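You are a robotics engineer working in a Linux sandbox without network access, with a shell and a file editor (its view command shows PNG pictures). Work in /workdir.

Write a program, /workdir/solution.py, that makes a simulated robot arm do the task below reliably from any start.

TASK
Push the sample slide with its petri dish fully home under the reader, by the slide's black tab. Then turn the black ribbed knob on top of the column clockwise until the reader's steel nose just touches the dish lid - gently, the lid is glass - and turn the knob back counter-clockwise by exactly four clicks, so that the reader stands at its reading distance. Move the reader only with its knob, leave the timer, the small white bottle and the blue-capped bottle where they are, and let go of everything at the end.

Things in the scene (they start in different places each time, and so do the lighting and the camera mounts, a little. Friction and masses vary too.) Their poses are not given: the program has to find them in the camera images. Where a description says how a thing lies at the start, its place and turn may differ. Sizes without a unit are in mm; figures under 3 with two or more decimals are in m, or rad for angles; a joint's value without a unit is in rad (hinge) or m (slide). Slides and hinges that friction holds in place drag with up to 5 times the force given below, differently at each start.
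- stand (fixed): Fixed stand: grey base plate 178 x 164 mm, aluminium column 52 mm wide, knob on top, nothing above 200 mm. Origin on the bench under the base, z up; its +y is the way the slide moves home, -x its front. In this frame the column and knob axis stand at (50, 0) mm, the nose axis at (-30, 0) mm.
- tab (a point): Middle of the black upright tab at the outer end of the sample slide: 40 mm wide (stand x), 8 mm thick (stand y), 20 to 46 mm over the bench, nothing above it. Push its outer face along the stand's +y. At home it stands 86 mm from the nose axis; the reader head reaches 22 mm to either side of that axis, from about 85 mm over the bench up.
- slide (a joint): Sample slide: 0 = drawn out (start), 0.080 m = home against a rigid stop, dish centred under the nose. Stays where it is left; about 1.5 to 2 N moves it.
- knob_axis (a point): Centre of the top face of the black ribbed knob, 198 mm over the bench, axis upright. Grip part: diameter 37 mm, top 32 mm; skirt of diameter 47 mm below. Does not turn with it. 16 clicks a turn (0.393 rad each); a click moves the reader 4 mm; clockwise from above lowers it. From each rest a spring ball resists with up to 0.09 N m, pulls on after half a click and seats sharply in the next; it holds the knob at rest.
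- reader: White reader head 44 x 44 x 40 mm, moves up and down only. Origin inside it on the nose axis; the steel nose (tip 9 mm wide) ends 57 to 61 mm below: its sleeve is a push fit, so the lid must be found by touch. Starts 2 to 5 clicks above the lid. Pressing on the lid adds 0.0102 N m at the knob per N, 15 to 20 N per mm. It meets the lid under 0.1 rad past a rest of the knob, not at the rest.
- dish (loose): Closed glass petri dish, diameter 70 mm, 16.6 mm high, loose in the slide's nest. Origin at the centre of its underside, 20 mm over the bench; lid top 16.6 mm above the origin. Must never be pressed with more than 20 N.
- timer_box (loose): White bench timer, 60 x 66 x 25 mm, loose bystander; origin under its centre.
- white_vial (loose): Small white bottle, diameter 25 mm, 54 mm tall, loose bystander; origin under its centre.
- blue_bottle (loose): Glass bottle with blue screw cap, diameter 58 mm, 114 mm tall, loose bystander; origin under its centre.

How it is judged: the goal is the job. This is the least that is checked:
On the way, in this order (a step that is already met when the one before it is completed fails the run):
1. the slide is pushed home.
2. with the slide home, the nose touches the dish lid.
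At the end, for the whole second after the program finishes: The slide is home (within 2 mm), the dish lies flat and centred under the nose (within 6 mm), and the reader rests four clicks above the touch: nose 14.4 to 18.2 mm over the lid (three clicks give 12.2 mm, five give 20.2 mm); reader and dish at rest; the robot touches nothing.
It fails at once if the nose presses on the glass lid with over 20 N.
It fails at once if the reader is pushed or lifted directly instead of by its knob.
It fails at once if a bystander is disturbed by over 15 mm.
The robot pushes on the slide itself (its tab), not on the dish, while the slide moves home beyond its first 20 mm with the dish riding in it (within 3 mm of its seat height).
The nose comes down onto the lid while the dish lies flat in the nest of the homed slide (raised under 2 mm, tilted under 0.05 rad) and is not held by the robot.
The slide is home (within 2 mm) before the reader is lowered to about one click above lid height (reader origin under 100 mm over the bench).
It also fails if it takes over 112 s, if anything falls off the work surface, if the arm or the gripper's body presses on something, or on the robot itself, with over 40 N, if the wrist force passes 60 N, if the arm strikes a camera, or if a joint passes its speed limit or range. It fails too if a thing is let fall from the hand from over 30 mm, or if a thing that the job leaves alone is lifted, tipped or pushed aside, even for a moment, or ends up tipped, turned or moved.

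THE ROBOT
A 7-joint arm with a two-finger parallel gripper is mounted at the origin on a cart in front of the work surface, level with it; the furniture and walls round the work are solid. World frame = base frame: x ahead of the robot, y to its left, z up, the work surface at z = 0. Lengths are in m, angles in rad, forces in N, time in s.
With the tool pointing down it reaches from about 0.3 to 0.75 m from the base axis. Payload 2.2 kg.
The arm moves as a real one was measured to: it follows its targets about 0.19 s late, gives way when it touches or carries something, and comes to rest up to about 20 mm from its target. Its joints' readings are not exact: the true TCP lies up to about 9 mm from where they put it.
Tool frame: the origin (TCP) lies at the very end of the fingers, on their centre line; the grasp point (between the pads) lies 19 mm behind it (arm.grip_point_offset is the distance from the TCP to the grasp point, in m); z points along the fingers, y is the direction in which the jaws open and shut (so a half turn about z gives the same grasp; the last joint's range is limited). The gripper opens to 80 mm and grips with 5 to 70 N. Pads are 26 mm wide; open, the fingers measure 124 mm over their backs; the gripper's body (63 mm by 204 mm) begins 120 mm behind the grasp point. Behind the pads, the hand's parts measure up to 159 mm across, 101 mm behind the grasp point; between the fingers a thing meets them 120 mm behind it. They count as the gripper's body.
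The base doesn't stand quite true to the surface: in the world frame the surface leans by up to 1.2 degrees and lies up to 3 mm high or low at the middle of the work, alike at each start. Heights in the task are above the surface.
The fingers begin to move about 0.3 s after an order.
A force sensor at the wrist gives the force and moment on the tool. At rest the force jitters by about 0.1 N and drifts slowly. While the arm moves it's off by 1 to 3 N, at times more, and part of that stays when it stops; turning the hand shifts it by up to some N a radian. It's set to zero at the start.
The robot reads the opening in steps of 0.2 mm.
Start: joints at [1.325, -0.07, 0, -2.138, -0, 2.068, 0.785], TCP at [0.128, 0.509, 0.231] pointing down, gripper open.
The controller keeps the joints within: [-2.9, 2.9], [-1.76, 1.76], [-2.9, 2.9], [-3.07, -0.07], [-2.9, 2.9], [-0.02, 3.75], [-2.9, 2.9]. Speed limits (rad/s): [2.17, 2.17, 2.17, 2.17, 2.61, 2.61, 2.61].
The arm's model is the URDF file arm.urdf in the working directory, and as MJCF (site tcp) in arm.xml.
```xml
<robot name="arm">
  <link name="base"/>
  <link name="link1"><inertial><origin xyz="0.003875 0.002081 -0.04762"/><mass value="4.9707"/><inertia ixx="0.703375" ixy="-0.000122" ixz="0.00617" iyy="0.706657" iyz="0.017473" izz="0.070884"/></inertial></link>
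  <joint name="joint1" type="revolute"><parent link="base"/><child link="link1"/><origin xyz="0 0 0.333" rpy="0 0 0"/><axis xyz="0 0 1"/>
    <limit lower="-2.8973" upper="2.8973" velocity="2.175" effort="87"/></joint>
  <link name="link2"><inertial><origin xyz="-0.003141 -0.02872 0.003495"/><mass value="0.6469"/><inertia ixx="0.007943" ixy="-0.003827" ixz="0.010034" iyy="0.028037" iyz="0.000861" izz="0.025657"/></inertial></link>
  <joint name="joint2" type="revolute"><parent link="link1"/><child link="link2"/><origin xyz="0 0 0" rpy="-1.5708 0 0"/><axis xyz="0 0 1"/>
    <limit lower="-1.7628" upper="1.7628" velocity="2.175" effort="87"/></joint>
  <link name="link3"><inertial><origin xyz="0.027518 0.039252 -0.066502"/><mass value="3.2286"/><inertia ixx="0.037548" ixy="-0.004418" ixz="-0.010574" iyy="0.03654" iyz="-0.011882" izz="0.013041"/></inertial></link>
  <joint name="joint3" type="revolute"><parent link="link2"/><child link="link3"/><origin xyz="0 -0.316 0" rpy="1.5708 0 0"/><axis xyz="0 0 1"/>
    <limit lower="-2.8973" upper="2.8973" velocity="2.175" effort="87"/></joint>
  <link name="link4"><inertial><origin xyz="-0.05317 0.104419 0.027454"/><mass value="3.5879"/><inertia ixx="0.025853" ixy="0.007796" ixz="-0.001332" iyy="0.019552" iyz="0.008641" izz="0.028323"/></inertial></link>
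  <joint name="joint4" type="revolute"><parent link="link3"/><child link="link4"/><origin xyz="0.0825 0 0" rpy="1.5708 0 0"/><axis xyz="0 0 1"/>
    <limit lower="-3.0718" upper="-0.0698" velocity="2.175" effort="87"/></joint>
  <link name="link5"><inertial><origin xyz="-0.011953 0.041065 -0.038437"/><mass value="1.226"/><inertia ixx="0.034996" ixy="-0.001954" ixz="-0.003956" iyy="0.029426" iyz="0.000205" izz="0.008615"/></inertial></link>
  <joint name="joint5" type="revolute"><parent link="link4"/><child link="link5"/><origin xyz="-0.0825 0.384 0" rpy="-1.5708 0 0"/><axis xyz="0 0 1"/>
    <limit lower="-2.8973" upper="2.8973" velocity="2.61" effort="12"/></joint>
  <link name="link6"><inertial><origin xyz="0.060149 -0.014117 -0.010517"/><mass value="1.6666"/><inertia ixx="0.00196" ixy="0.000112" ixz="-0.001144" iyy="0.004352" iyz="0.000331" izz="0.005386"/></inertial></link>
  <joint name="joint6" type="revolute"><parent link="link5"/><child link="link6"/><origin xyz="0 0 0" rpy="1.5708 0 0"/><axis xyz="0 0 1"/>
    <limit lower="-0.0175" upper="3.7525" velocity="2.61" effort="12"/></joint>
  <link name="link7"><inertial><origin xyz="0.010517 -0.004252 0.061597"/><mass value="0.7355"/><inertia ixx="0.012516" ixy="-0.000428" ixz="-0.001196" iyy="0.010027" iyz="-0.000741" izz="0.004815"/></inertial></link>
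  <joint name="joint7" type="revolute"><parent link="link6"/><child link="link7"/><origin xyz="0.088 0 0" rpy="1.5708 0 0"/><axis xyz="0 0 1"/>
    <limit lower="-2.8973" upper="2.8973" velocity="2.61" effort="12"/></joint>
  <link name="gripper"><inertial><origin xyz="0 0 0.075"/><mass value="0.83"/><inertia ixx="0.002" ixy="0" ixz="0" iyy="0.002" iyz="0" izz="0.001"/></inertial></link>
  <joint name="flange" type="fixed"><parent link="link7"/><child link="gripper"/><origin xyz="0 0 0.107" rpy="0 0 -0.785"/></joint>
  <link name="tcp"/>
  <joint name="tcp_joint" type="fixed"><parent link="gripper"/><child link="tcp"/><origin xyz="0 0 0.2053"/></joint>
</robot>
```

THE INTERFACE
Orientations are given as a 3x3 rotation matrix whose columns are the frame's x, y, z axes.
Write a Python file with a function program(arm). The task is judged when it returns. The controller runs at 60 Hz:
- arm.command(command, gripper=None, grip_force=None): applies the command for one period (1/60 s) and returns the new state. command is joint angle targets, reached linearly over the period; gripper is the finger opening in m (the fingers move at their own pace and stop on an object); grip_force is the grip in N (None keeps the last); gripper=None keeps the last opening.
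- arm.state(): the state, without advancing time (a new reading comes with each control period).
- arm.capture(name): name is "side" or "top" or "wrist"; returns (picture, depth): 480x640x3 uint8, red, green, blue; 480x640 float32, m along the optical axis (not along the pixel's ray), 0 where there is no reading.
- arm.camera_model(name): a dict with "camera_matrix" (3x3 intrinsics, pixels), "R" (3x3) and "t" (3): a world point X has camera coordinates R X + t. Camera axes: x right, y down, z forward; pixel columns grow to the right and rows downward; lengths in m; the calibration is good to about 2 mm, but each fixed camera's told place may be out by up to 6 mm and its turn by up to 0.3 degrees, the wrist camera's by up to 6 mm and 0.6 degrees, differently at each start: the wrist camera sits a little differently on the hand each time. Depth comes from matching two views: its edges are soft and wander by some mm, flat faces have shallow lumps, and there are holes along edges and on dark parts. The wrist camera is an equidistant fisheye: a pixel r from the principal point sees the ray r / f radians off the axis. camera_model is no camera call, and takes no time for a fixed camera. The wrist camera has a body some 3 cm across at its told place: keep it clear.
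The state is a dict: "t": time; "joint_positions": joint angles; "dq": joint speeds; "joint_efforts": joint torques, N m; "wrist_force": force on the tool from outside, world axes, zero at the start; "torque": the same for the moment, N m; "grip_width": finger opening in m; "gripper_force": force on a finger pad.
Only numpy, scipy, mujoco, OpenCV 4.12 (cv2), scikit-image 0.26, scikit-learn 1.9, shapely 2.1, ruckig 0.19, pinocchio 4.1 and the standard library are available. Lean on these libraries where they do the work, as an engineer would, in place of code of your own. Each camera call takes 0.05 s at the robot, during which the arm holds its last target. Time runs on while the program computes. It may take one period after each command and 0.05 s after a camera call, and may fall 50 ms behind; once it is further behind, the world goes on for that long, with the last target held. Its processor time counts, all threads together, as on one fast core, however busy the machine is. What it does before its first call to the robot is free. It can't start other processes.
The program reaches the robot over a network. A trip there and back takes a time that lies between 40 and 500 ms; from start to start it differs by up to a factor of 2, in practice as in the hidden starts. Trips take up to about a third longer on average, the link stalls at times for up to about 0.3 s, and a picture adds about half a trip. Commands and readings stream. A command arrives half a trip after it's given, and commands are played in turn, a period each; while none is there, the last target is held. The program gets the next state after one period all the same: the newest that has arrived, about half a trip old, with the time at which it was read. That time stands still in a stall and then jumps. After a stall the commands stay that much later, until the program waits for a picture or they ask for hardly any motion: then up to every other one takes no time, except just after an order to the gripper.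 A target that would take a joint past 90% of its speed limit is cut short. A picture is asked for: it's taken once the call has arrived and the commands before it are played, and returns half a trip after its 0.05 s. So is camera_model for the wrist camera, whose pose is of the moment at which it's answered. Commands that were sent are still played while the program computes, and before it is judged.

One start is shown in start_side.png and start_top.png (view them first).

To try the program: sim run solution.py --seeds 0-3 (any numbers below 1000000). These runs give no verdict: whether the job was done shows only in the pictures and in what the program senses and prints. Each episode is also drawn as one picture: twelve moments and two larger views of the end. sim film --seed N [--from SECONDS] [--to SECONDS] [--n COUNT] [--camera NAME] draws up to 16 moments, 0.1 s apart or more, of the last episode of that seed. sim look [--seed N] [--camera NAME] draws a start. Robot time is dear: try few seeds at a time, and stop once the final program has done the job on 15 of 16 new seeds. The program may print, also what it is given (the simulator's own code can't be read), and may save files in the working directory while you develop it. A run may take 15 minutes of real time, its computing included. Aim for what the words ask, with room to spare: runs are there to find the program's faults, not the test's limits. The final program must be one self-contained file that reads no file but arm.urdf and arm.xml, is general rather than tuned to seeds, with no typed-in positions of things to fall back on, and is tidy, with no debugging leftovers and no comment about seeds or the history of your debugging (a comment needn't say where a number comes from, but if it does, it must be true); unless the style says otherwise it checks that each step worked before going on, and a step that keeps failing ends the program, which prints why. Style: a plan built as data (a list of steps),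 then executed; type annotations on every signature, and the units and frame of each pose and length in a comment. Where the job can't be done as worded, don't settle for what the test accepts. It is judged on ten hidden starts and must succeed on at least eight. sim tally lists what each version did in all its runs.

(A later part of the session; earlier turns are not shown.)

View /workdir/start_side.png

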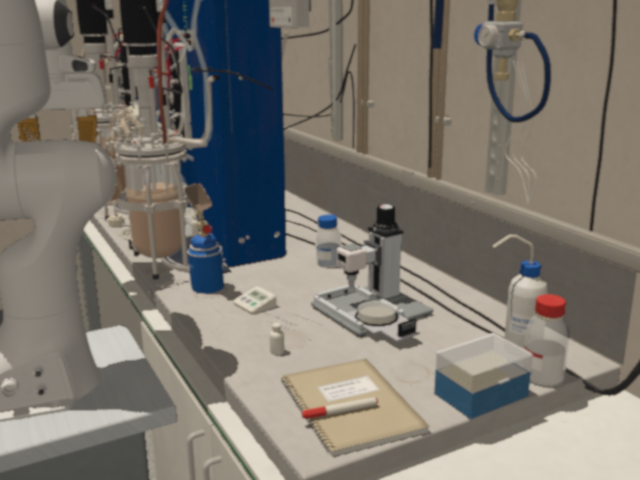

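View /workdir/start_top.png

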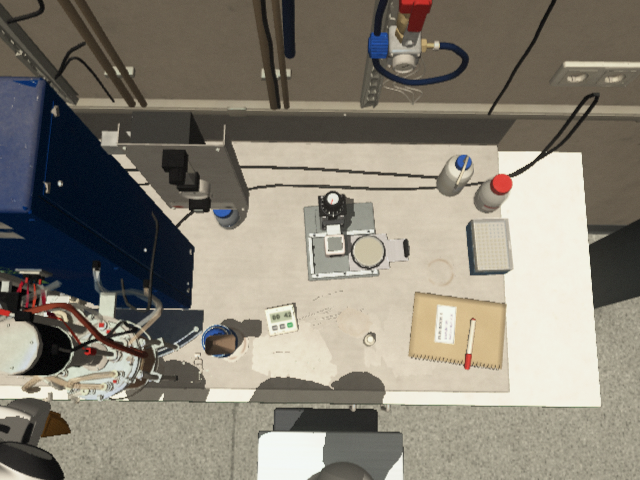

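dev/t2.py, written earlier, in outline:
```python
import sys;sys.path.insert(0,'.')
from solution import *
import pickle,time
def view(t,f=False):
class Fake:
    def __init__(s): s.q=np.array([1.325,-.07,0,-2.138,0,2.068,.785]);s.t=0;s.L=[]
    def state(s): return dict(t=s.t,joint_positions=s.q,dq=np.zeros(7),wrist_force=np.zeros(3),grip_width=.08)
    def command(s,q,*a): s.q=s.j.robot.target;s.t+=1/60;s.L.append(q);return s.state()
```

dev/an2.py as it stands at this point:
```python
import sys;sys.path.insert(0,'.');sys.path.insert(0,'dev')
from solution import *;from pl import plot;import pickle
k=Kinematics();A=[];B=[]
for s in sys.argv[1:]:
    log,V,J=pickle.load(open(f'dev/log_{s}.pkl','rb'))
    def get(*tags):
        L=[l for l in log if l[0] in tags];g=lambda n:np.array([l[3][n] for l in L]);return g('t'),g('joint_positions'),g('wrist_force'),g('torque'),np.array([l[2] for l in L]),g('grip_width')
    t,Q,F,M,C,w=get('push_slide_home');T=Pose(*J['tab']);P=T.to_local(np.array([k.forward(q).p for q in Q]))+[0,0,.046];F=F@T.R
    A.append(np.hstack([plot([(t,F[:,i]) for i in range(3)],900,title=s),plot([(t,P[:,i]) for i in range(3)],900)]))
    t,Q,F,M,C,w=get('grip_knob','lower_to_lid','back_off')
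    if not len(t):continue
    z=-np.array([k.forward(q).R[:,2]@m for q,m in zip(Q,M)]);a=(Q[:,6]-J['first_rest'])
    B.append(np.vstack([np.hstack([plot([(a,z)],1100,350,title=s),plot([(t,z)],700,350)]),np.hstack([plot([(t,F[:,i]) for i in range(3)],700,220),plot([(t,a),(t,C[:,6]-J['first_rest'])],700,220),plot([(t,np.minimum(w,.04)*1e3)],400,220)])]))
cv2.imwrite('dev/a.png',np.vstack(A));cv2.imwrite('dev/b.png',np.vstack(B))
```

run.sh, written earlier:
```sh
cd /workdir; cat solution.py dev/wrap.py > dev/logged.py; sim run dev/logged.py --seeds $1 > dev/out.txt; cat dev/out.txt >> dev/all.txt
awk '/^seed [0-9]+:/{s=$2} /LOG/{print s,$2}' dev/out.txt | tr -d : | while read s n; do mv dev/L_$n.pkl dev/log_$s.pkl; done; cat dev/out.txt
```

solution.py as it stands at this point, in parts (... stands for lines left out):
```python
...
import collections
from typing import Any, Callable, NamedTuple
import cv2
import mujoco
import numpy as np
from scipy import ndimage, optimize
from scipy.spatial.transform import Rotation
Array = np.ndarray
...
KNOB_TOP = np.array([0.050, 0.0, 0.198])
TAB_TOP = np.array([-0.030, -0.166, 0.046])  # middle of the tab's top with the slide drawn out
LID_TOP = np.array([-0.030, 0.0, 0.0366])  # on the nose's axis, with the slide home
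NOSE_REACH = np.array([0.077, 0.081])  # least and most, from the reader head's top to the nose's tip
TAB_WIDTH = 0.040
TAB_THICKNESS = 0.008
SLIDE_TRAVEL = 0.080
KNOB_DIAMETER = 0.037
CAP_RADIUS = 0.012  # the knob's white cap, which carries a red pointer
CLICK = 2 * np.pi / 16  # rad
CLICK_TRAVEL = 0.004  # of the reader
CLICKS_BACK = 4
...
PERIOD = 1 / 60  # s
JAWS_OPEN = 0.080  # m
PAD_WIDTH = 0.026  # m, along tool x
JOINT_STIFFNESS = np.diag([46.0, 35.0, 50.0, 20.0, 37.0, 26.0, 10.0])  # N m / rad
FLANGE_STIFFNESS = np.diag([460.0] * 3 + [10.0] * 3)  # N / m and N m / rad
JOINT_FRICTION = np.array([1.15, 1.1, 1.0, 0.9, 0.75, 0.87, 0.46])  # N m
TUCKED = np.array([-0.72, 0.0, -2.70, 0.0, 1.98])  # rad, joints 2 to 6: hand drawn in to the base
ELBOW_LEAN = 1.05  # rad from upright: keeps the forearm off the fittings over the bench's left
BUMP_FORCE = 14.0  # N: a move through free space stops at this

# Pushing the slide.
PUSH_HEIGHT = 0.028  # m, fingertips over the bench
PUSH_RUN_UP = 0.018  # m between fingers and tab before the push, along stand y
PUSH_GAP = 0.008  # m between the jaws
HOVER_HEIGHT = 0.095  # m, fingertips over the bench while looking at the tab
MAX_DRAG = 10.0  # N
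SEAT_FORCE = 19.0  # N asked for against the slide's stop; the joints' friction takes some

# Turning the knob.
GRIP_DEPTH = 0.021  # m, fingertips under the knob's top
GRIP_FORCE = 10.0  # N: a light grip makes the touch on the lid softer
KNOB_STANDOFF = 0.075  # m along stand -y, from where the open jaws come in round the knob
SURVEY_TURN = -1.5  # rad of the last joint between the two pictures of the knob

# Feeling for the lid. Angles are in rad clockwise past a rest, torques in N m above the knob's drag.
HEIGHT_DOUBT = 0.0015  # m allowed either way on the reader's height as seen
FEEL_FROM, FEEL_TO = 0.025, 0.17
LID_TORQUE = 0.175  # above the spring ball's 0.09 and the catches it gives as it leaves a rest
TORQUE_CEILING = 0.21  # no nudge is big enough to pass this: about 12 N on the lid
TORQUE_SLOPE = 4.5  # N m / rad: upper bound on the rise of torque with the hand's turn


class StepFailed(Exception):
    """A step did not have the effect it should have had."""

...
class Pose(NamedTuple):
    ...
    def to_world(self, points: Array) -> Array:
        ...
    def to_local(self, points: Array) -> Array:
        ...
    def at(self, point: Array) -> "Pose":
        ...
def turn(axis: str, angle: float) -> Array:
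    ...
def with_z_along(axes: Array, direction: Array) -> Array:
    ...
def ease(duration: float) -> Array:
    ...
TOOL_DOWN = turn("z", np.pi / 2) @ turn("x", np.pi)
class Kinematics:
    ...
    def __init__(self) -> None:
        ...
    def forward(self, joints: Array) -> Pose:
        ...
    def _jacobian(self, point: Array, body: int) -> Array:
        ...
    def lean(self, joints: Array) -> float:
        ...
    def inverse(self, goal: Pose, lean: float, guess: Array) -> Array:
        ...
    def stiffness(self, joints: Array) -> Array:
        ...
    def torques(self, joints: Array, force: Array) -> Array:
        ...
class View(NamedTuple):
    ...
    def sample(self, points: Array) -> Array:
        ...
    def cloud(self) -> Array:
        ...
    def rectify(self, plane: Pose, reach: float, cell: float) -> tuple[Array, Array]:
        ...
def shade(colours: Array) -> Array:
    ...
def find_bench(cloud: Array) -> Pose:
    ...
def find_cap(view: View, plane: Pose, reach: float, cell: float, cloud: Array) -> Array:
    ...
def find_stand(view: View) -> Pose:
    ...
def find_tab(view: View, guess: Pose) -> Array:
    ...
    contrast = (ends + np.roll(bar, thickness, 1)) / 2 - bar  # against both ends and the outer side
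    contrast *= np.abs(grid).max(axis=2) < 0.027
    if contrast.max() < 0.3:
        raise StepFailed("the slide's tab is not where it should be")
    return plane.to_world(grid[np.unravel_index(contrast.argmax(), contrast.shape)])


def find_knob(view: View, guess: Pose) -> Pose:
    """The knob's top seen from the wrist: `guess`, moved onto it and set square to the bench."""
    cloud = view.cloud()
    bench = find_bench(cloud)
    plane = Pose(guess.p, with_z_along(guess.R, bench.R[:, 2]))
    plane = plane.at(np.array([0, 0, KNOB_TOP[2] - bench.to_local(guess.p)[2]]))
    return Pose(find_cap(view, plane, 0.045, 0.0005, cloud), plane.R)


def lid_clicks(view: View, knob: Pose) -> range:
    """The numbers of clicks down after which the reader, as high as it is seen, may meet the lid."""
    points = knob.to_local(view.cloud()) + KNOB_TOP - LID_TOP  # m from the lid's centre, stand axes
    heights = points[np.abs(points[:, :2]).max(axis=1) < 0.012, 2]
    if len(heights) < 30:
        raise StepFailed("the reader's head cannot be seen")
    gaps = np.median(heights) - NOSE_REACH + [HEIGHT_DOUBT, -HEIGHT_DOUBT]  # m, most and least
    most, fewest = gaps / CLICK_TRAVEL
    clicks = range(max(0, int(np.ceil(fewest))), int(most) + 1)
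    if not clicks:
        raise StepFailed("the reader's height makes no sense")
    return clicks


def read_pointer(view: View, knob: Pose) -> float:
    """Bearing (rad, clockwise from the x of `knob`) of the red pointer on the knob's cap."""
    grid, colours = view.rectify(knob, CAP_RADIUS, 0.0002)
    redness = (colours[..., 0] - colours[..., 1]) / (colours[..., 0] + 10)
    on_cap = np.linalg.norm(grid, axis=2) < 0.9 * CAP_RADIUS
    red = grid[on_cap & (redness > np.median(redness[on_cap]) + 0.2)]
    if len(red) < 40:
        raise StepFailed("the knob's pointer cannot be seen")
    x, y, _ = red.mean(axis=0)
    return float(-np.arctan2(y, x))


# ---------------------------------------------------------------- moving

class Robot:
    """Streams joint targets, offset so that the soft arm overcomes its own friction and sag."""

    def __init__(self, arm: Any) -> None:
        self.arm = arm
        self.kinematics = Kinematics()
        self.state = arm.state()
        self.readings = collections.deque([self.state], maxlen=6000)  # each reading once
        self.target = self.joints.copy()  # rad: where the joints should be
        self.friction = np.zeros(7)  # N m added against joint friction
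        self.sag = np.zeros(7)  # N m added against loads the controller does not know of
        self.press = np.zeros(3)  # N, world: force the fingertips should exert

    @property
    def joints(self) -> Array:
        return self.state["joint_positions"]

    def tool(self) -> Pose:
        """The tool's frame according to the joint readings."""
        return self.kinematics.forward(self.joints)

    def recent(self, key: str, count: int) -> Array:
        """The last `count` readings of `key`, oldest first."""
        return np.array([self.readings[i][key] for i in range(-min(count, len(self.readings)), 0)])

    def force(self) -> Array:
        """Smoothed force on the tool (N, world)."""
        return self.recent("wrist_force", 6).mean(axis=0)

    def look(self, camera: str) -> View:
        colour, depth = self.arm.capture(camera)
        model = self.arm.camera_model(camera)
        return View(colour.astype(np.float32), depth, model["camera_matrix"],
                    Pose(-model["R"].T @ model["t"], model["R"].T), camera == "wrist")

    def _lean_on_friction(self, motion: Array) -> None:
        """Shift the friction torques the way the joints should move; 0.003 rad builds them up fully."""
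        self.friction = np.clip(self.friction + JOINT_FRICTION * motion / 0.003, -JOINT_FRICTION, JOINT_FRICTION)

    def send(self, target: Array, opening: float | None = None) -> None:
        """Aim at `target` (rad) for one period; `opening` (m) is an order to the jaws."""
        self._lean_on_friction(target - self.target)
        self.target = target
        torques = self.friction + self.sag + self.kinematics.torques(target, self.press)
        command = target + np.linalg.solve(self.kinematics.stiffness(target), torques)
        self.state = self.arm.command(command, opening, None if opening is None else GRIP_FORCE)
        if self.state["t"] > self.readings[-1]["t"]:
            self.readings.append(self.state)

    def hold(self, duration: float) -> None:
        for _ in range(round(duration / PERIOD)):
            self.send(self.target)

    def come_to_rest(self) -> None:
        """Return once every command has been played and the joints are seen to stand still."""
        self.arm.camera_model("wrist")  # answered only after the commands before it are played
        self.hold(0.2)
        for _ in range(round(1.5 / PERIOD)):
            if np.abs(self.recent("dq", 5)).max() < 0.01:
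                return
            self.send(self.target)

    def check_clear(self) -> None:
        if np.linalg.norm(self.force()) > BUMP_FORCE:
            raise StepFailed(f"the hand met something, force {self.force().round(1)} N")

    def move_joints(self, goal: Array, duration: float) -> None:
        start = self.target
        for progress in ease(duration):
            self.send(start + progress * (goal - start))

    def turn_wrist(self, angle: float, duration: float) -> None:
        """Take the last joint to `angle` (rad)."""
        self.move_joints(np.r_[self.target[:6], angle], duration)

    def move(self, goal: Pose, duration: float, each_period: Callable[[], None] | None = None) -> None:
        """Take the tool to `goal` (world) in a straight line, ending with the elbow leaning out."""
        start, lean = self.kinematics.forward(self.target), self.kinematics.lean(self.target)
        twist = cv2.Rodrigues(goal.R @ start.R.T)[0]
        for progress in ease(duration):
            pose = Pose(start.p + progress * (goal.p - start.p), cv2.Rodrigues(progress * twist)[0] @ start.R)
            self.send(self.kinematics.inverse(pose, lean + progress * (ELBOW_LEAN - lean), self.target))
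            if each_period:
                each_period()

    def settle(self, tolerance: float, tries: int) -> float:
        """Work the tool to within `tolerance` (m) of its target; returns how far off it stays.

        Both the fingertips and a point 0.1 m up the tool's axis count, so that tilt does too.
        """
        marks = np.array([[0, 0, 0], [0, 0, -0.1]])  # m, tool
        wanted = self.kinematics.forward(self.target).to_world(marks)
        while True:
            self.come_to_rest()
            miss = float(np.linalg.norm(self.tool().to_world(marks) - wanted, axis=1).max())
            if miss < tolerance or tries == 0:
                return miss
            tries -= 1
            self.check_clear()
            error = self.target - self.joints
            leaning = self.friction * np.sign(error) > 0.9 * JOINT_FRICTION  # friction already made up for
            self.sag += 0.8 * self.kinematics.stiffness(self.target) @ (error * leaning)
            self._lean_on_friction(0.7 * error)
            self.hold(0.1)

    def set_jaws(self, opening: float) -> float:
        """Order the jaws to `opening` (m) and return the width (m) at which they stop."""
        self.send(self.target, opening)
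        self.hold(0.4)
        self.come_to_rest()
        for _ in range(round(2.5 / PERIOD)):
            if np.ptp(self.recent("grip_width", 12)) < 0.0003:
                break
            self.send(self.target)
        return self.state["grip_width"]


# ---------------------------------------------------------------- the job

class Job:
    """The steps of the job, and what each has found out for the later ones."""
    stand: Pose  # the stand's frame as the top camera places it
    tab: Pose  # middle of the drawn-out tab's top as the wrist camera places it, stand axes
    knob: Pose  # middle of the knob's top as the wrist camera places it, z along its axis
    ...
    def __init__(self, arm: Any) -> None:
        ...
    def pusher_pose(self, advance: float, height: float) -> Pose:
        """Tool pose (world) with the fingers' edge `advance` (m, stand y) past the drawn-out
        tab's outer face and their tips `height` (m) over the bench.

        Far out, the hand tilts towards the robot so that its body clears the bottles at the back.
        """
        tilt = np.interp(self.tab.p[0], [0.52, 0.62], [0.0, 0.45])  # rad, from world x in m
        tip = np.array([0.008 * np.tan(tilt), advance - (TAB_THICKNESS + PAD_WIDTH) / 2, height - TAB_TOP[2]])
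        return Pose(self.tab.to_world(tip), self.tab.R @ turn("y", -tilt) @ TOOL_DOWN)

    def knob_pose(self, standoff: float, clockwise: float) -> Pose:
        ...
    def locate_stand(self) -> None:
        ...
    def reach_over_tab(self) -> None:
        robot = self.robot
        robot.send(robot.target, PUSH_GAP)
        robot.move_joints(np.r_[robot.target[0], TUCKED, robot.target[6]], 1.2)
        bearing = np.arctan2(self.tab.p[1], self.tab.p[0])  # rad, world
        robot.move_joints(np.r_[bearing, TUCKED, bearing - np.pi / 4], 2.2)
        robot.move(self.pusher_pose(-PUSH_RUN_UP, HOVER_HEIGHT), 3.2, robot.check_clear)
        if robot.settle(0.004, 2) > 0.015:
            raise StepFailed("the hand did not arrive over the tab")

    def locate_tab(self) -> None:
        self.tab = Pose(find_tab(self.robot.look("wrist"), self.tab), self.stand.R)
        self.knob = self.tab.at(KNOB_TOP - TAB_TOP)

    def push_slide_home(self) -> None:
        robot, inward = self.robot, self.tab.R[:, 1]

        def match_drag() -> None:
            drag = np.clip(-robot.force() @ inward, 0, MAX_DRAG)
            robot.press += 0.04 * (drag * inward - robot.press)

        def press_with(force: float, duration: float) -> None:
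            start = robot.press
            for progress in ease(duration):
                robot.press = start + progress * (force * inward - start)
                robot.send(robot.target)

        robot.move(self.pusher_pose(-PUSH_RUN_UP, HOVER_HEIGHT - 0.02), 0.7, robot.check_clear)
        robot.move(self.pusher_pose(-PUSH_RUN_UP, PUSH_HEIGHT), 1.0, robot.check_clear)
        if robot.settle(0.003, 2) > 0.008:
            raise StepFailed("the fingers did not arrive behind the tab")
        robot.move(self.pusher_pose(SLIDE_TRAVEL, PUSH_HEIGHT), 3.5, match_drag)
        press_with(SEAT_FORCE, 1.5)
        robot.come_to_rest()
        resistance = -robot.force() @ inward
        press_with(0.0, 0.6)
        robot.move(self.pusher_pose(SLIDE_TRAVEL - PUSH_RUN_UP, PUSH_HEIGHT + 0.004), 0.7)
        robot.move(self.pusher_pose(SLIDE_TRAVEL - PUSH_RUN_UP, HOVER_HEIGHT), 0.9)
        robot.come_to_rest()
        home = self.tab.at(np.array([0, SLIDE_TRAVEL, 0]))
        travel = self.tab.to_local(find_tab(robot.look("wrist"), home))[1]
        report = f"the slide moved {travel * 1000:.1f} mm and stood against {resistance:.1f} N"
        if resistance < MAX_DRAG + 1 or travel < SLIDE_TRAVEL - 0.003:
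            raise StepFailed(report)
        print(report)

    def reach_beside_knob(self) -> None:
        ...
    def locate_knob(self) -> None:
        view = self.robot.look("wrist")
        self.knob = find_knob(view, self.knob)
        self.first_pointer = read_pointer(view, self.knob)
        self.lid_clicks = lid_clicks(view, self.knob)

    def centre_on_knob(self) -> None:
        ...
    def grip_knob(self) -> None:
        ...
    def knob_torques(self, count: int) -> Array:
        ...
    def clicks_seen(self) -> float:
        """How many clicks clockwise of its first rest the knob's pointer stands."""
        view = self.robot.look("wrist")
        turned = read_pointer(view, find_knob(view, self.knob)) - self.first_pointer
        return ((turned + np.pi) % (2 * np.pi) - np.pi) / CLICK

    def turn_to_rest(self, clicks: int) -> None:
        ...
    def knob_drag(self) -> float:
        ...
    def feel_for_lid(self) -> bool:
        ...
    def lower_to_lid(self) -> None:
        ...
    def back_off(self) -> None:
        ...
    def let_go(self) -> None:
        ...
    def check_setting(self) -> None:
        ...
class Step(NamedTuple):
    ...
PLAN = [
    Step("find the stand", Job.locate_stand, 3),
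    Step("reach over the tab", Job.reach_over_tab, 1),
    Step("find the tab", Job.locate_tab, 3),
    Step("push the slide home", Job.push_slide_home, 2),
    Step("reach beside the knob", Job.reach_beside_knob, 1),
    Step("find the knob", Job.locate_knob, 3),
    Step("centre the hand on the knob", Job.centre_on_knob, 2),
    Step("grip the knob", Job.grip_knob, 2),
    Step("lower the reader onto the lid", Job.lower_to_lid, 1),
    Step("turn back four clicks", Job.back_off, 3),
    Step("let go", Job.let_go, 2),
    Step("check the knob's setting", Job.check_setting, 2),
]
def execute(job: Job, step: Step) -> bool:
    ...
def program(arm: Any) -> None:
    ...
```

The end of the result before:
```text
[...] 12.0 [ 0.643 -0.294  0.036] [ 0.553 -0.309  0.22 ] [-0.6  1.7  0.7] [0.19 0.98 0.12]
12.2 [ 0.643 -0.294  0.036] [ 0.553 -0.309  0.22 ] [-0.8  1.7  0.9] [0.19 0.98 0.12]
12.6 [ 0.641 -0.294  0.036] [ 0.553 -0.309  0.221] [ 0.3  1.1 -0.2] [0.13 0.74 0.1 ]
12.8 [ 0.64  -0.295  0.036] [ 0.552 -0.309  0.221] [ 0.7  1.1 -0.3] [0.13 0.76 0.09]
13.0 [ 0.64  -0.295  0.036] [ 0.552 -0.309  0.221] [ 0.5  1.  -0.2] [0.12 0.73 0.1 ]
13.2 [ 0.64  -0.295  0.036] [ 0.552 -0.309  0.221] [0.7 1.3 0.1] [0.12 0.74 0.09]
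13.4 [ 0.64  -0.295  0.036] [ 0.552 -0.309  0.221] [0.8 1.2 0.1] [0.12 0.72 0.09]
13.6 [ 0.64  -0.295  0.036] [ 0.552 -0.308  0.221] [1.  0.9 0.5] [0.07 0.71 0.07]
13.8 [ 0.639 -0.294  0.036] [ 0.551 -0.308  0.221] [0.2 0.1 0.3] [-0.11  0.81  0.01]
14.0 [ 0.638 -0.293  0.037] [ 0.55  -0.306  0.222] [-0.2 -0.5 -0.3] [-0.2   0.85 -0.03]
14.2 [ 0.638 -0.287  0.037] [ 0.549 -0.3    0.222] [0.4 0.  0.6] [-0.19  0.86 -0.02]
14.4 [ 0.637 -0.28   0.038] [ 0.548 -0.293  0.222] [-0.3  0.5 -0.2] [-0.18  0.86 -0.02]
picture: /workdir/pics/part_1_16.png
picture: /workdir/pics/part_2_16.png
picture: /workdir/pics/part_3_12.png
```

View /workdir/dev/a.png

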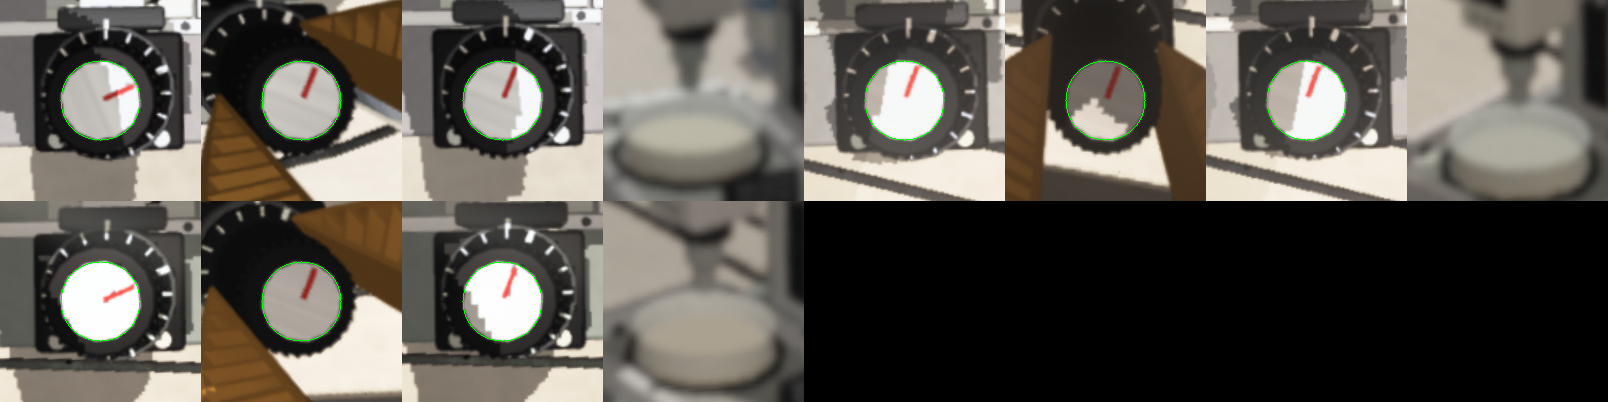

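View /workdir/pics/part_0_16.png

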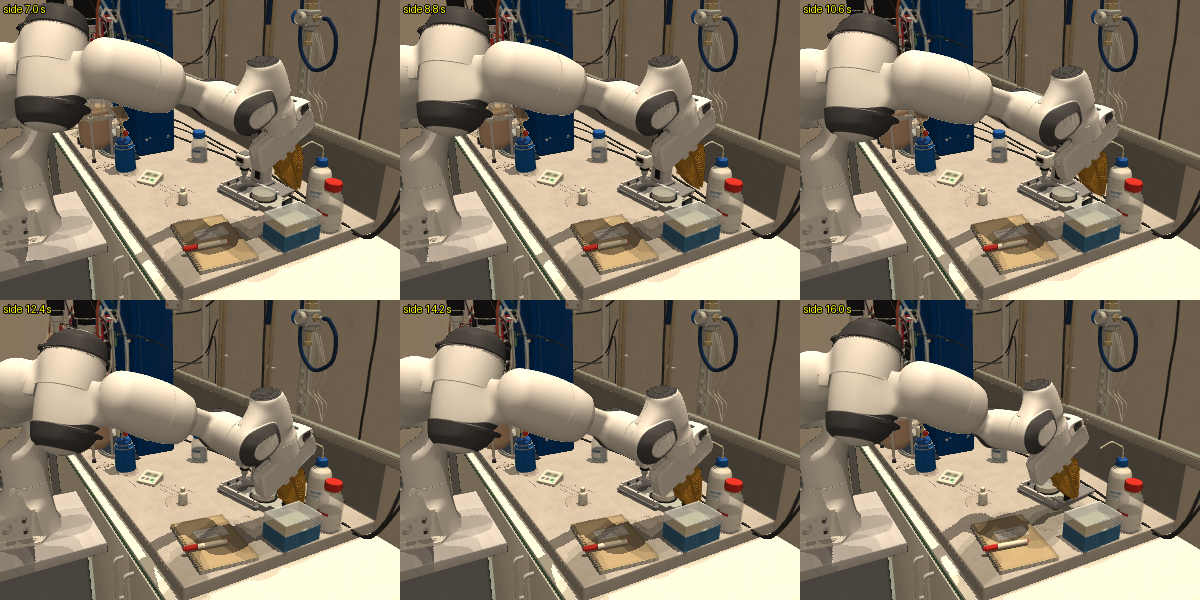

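```bash
cd /workdir; cat > dev/an5.py <<'E'
import sys;sys.path.insert(0,'.');sys.path.insert(0,'dev')
from solution import *;import pickle;from t2 import view
k=Kinematics()
for s in sys.argv[1:]:
    log,V,J=pickle.load(open(f'dev/log_{s}.pkl','rb'));T=Pose(*J['tab'])
    L=[l[3] for l in log if l[0]=='push_slide_home'];F=np.array([l['wrist_force'] for l in L])@T.R;i=np.argmax(ndimage.uniform_filter1d(F[:,1],9)<-1.7)
    c=k.forward(L[0]['joint_positions']).to_local(view([d for t,n,d in V if t=='locate_tab'][0],True).cloud())
    o=[]
    for a,b in [(-.03,-.01),(-.05,-.03),(-.08,-.05)]:
        m=(c[:,2]>a)&(c[:,2]<b)&(abs(c[:,1])<.04)&(abs(c[:,0]-.013)<.015);o.append((np.r_[np.percentile(c[m,0],[50,90]),np.mean(np.percentile(c[m,1],[5,95]))]*1e3).round(1).tolist()+[int(m.sum())])
    print(s,'contact',(T.to_local(k.forward(L[i]['joint_positions']).p)*1e3).round(1),o)
E
python3 dev/an5.py 0 1 12 16 19
```

View /workdir/pics/part_3_12.png

```text
0 contact [  1.7 -13.5 -18.7] [[9.1, 10.5, 3.3, 228], [9.3, 10.8, 2.9, 495], [10.0, 11.0, 3.0, 1561]]
1 contact [  1.9 -14.3 -18.8] [[9.5, 10.8, -1.6, 233], [9.8, 11.1, -2.3, 524], [10.3, 11.3, -2.4, 1596]]
12 contact [ -0.2 -19.6 -19.6] [[13.9, 15.4, 1.8, 206], [14.1, 15.4, 0.8, 504], [14.7, 15.7, 0.4, 1566]]
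16 contact [  5.3 -14.  -17. ] [[8.3, 9.6, 0.5, 207], [8.5, 9.9, 0.3, 491], [9.2, 10.2, 0.2, 1580]]
19 contact [  5.8 -16.3 -19.2] [[10.8, 12.0, -1.4, 247], [10.6, 11.9, -1.6, 536], [10.9, 12.0, -1.8, 1613]]
```

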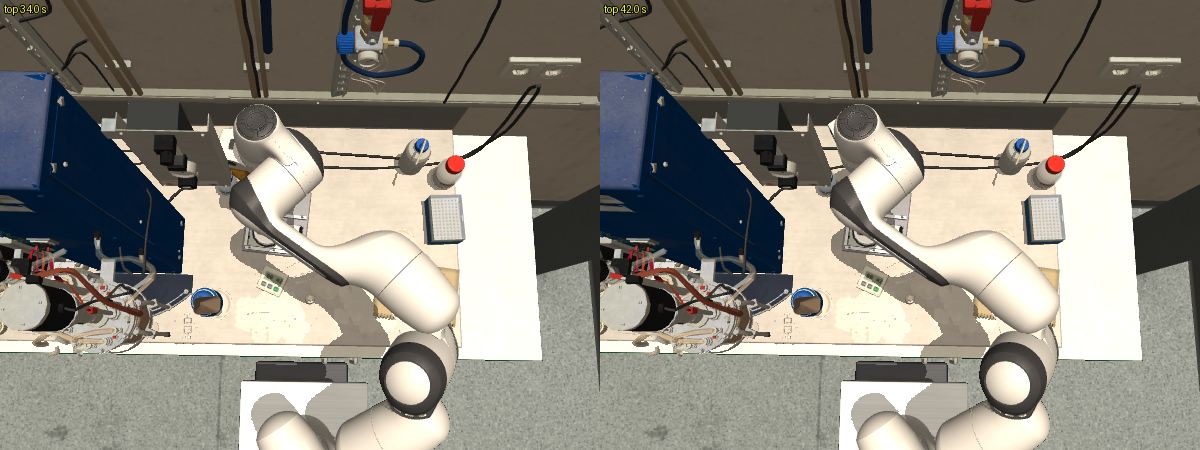

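```bash
cd /workdir; python3 - <<'E'
s=open('solution.py').read()
def rep(a,b,n=1):
    global s
    assert s.count(a)==n,(a,s.count(a))
    s=s.replace(a,b)
rep("PUSH_RUN_UP = 0.018  # m between fingers and tab before the push, along stand y",
"PUSH_RUN_UP = 0.008  # m, stand y, between fingers and tab going down: things may stand close behind\nHOVER_BACK = 0.018  # m, stand y, between fingers and tab while looking at it")
rep("HOVER_HEIGHT = 0.095","HOVER_HEIGHT = 0.110")
rep("self.pusher_pose(-PUSH_RUN_UP, HOVER_HEIGHT), 3.2","self.pusher_pose(-HOVER_BACK, HOVER_HEIGHT), 3.2")
rep("SLIDE_TRAVEL - PUSH_RUN_UP","SLIDE_TRAVEL - HOVER_BACK",3)
rep('''HOVER_HEIGHT - 0.02), 0.7, robot.check_clear)
        robot.move(self.pusher_pose(-PUSH_RUN_UP, PUSH_HEIGHT), 1.0, robot.check_clear)
        if robot.settle(0.003, 2) > 0.008:''','''HOVER_HEIGHT - 0.02), 0.9, robot.check_clear)
        robot.settle(0.002, 2)
        robot.move(self.pusher_pose(-PUSH_RUN_UP, PUSH_HEIGHT), 1.8, robot.check_clear)
        if robot.settle(0.003, 2) > 0.008:''')
rep("advance - (TAB_THICKNESS + PAD_WIDTH) / 2, height - TAB_TOP[2]])","advance - TAB_THICKNESS / 2 - self.finger_edge,\n                        height - TAB_TOP[2]])  # m from the tab's top, stand axes")
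rep('''def find_knob(''','''def find_finger_edge(view: View, tool: Pose) -> float:
    """Tool x (m) at which the wrist camera, mounting error included, sees the shut fingers' near edge."""
    points = tool.to_local(view.cloud())
    near = np.all(np.abs(points - [PAD_WIDTH / 2, 0, -0.03]) < [0.015, 0.03, 0.02], axis=1)
    if near.sum() < 100:
        raise StepFailed("the fingers are not in the picture")
    return float(np.percentile(points[near, 0], 90))


def find_knob(''')
rep('''        self.tab = Pose(find_tab(self.robot.look("wrist"), self.tab), self.stand.R)
''','''        view = self.robot.look("wrist")
        self.finger_edge = find_finger_edge(view, self.robot.tool())
        self.tab = Pose(find_tab(view, self.tab), self.stand.R)
''')
rep('''    knob: Pose  #''','''    finger_edge: float = PAD_WIDTH / 2  # m, tool x: the edge that pushes, as the wrist camera places it
    knob: Pose  #''')
rep("HEIGHT_DOUBT = 0.0015","HEIGHT_DOUBT = 0.0025")
rep("LID_TORQUE = 0.175","LID_TORQUE = 0.17")
rep("TORQUE_CEILING = 0.21  # no nudge is big enough to pass this: about 12 N on the lid","TORQUE_CEILING = 0.195  # nudges are sized to stay under this: about 10 N on the lid")
open('solution.py','w').write(s)
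E
cp solution.py dev/keep.py; sed -i 's/clicks = range(max(0, int(np.ceil(fewest)))/clicks = range(1/' solution.py; bash dev/run.sh 16,3,4 | grep -v -e done -e LOG -e drawn; cp dev/keep.py solution.py; python3 dev/an2.py 16 3 4
```

View /workdir/dev/a.png

View /workdir/dev/b.png

```text
seed 16: ran (80.13 s, 0.2 s of it while the program computed)
  peaks (forces smoothed over 0.04 s; joint_speed as a share of its limit): {'wrist_N': 18.42, 'joint_speed': 0.75}
  printed:
    the slide moved 80.5 mm and stood against 18.4 N
    drag 0.030 [1, 2, 3, 4, 5]
    drag 0.022 [1, 2, 3, 4, 5]
    drag 0.020 [1, 2, 3, 4, 5]
    drag 0.015 [1, 2, 3, 4, 5]
    the lid resists: 0.171 N m at 0.071 rad past the rest
    the knob went 4 clicks down and stands 4.02 clicks back
    rtt 0.20 settles  0.3mm/2.1s 3.5mm/1.5s 2.9mm/1.6s 6.3mm/1.4s 1.3mm/3.8s seen1.11 seen2.08 seen3.07 seen4.07 seen0.09 seen-0.02
seed 3: ran (91.28 s, 0.22 s of it while the program computed)
  peaks (forces smoothed over 0.04 s; joint_speed as a share of its limit): {'wrist_N': 15.27, 'joint_speed': 0.7}
  printed:
    the slide moved 81.0 mm and stood against 15.0 N
    drag 0.023 [1, 2, 3, 4, 5, 6]
    drag 0.020 [1, 2, 3, 4, 5, 6]
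    drag 0.034 [1, 2, 3, 4, 5, 6]
    drag 0.039 [1, 2, 3, 4, 5, 6]
    drag 0.039 [1, 2, 3, 4, 5, 6]
    the lid resists: 0.170 N m at 0.071 rad past the rest
    the knob went 5 clicks down and stands 4.11 clicks back
    rtt 0.23 settles  0.7mm/1.8s 2.2mm/1.7s 2.3mm/1.7s 5.1mm/0.7s 0.8mm/4.4s seen0.96 seen1.96 seen2.96 seen3.96 seen4.98 seen0.95 seen0.89
seed 4: ran (66.49 s, 0.17 s of it while the program computed)
  peaks (forces smoothed over 0.04 s; joint_speed as a share of its limit): {'wrist_N': 17.14, 'joint_speed': 0.73}
  printed:
    the slide moved 80.5 mm and stood against 16.7 N
    drag 0.031 [1, 2, 3]
    drag 0.037 [1, 2, 3]
    the lid resists: 0.185 N m at 0.075 rad past the rest
    the knob went 2 clicks down and stands 4.02 clicks back
    rtt 0.20 settles  0.5mm/2.1s 1.8mm/1.7s 1.9mm/1.5s 5.6mm/0.7s 0.6mm/3.2s seen1.13 seen2.12 seen-1.89 seen-2.02
3 run
```

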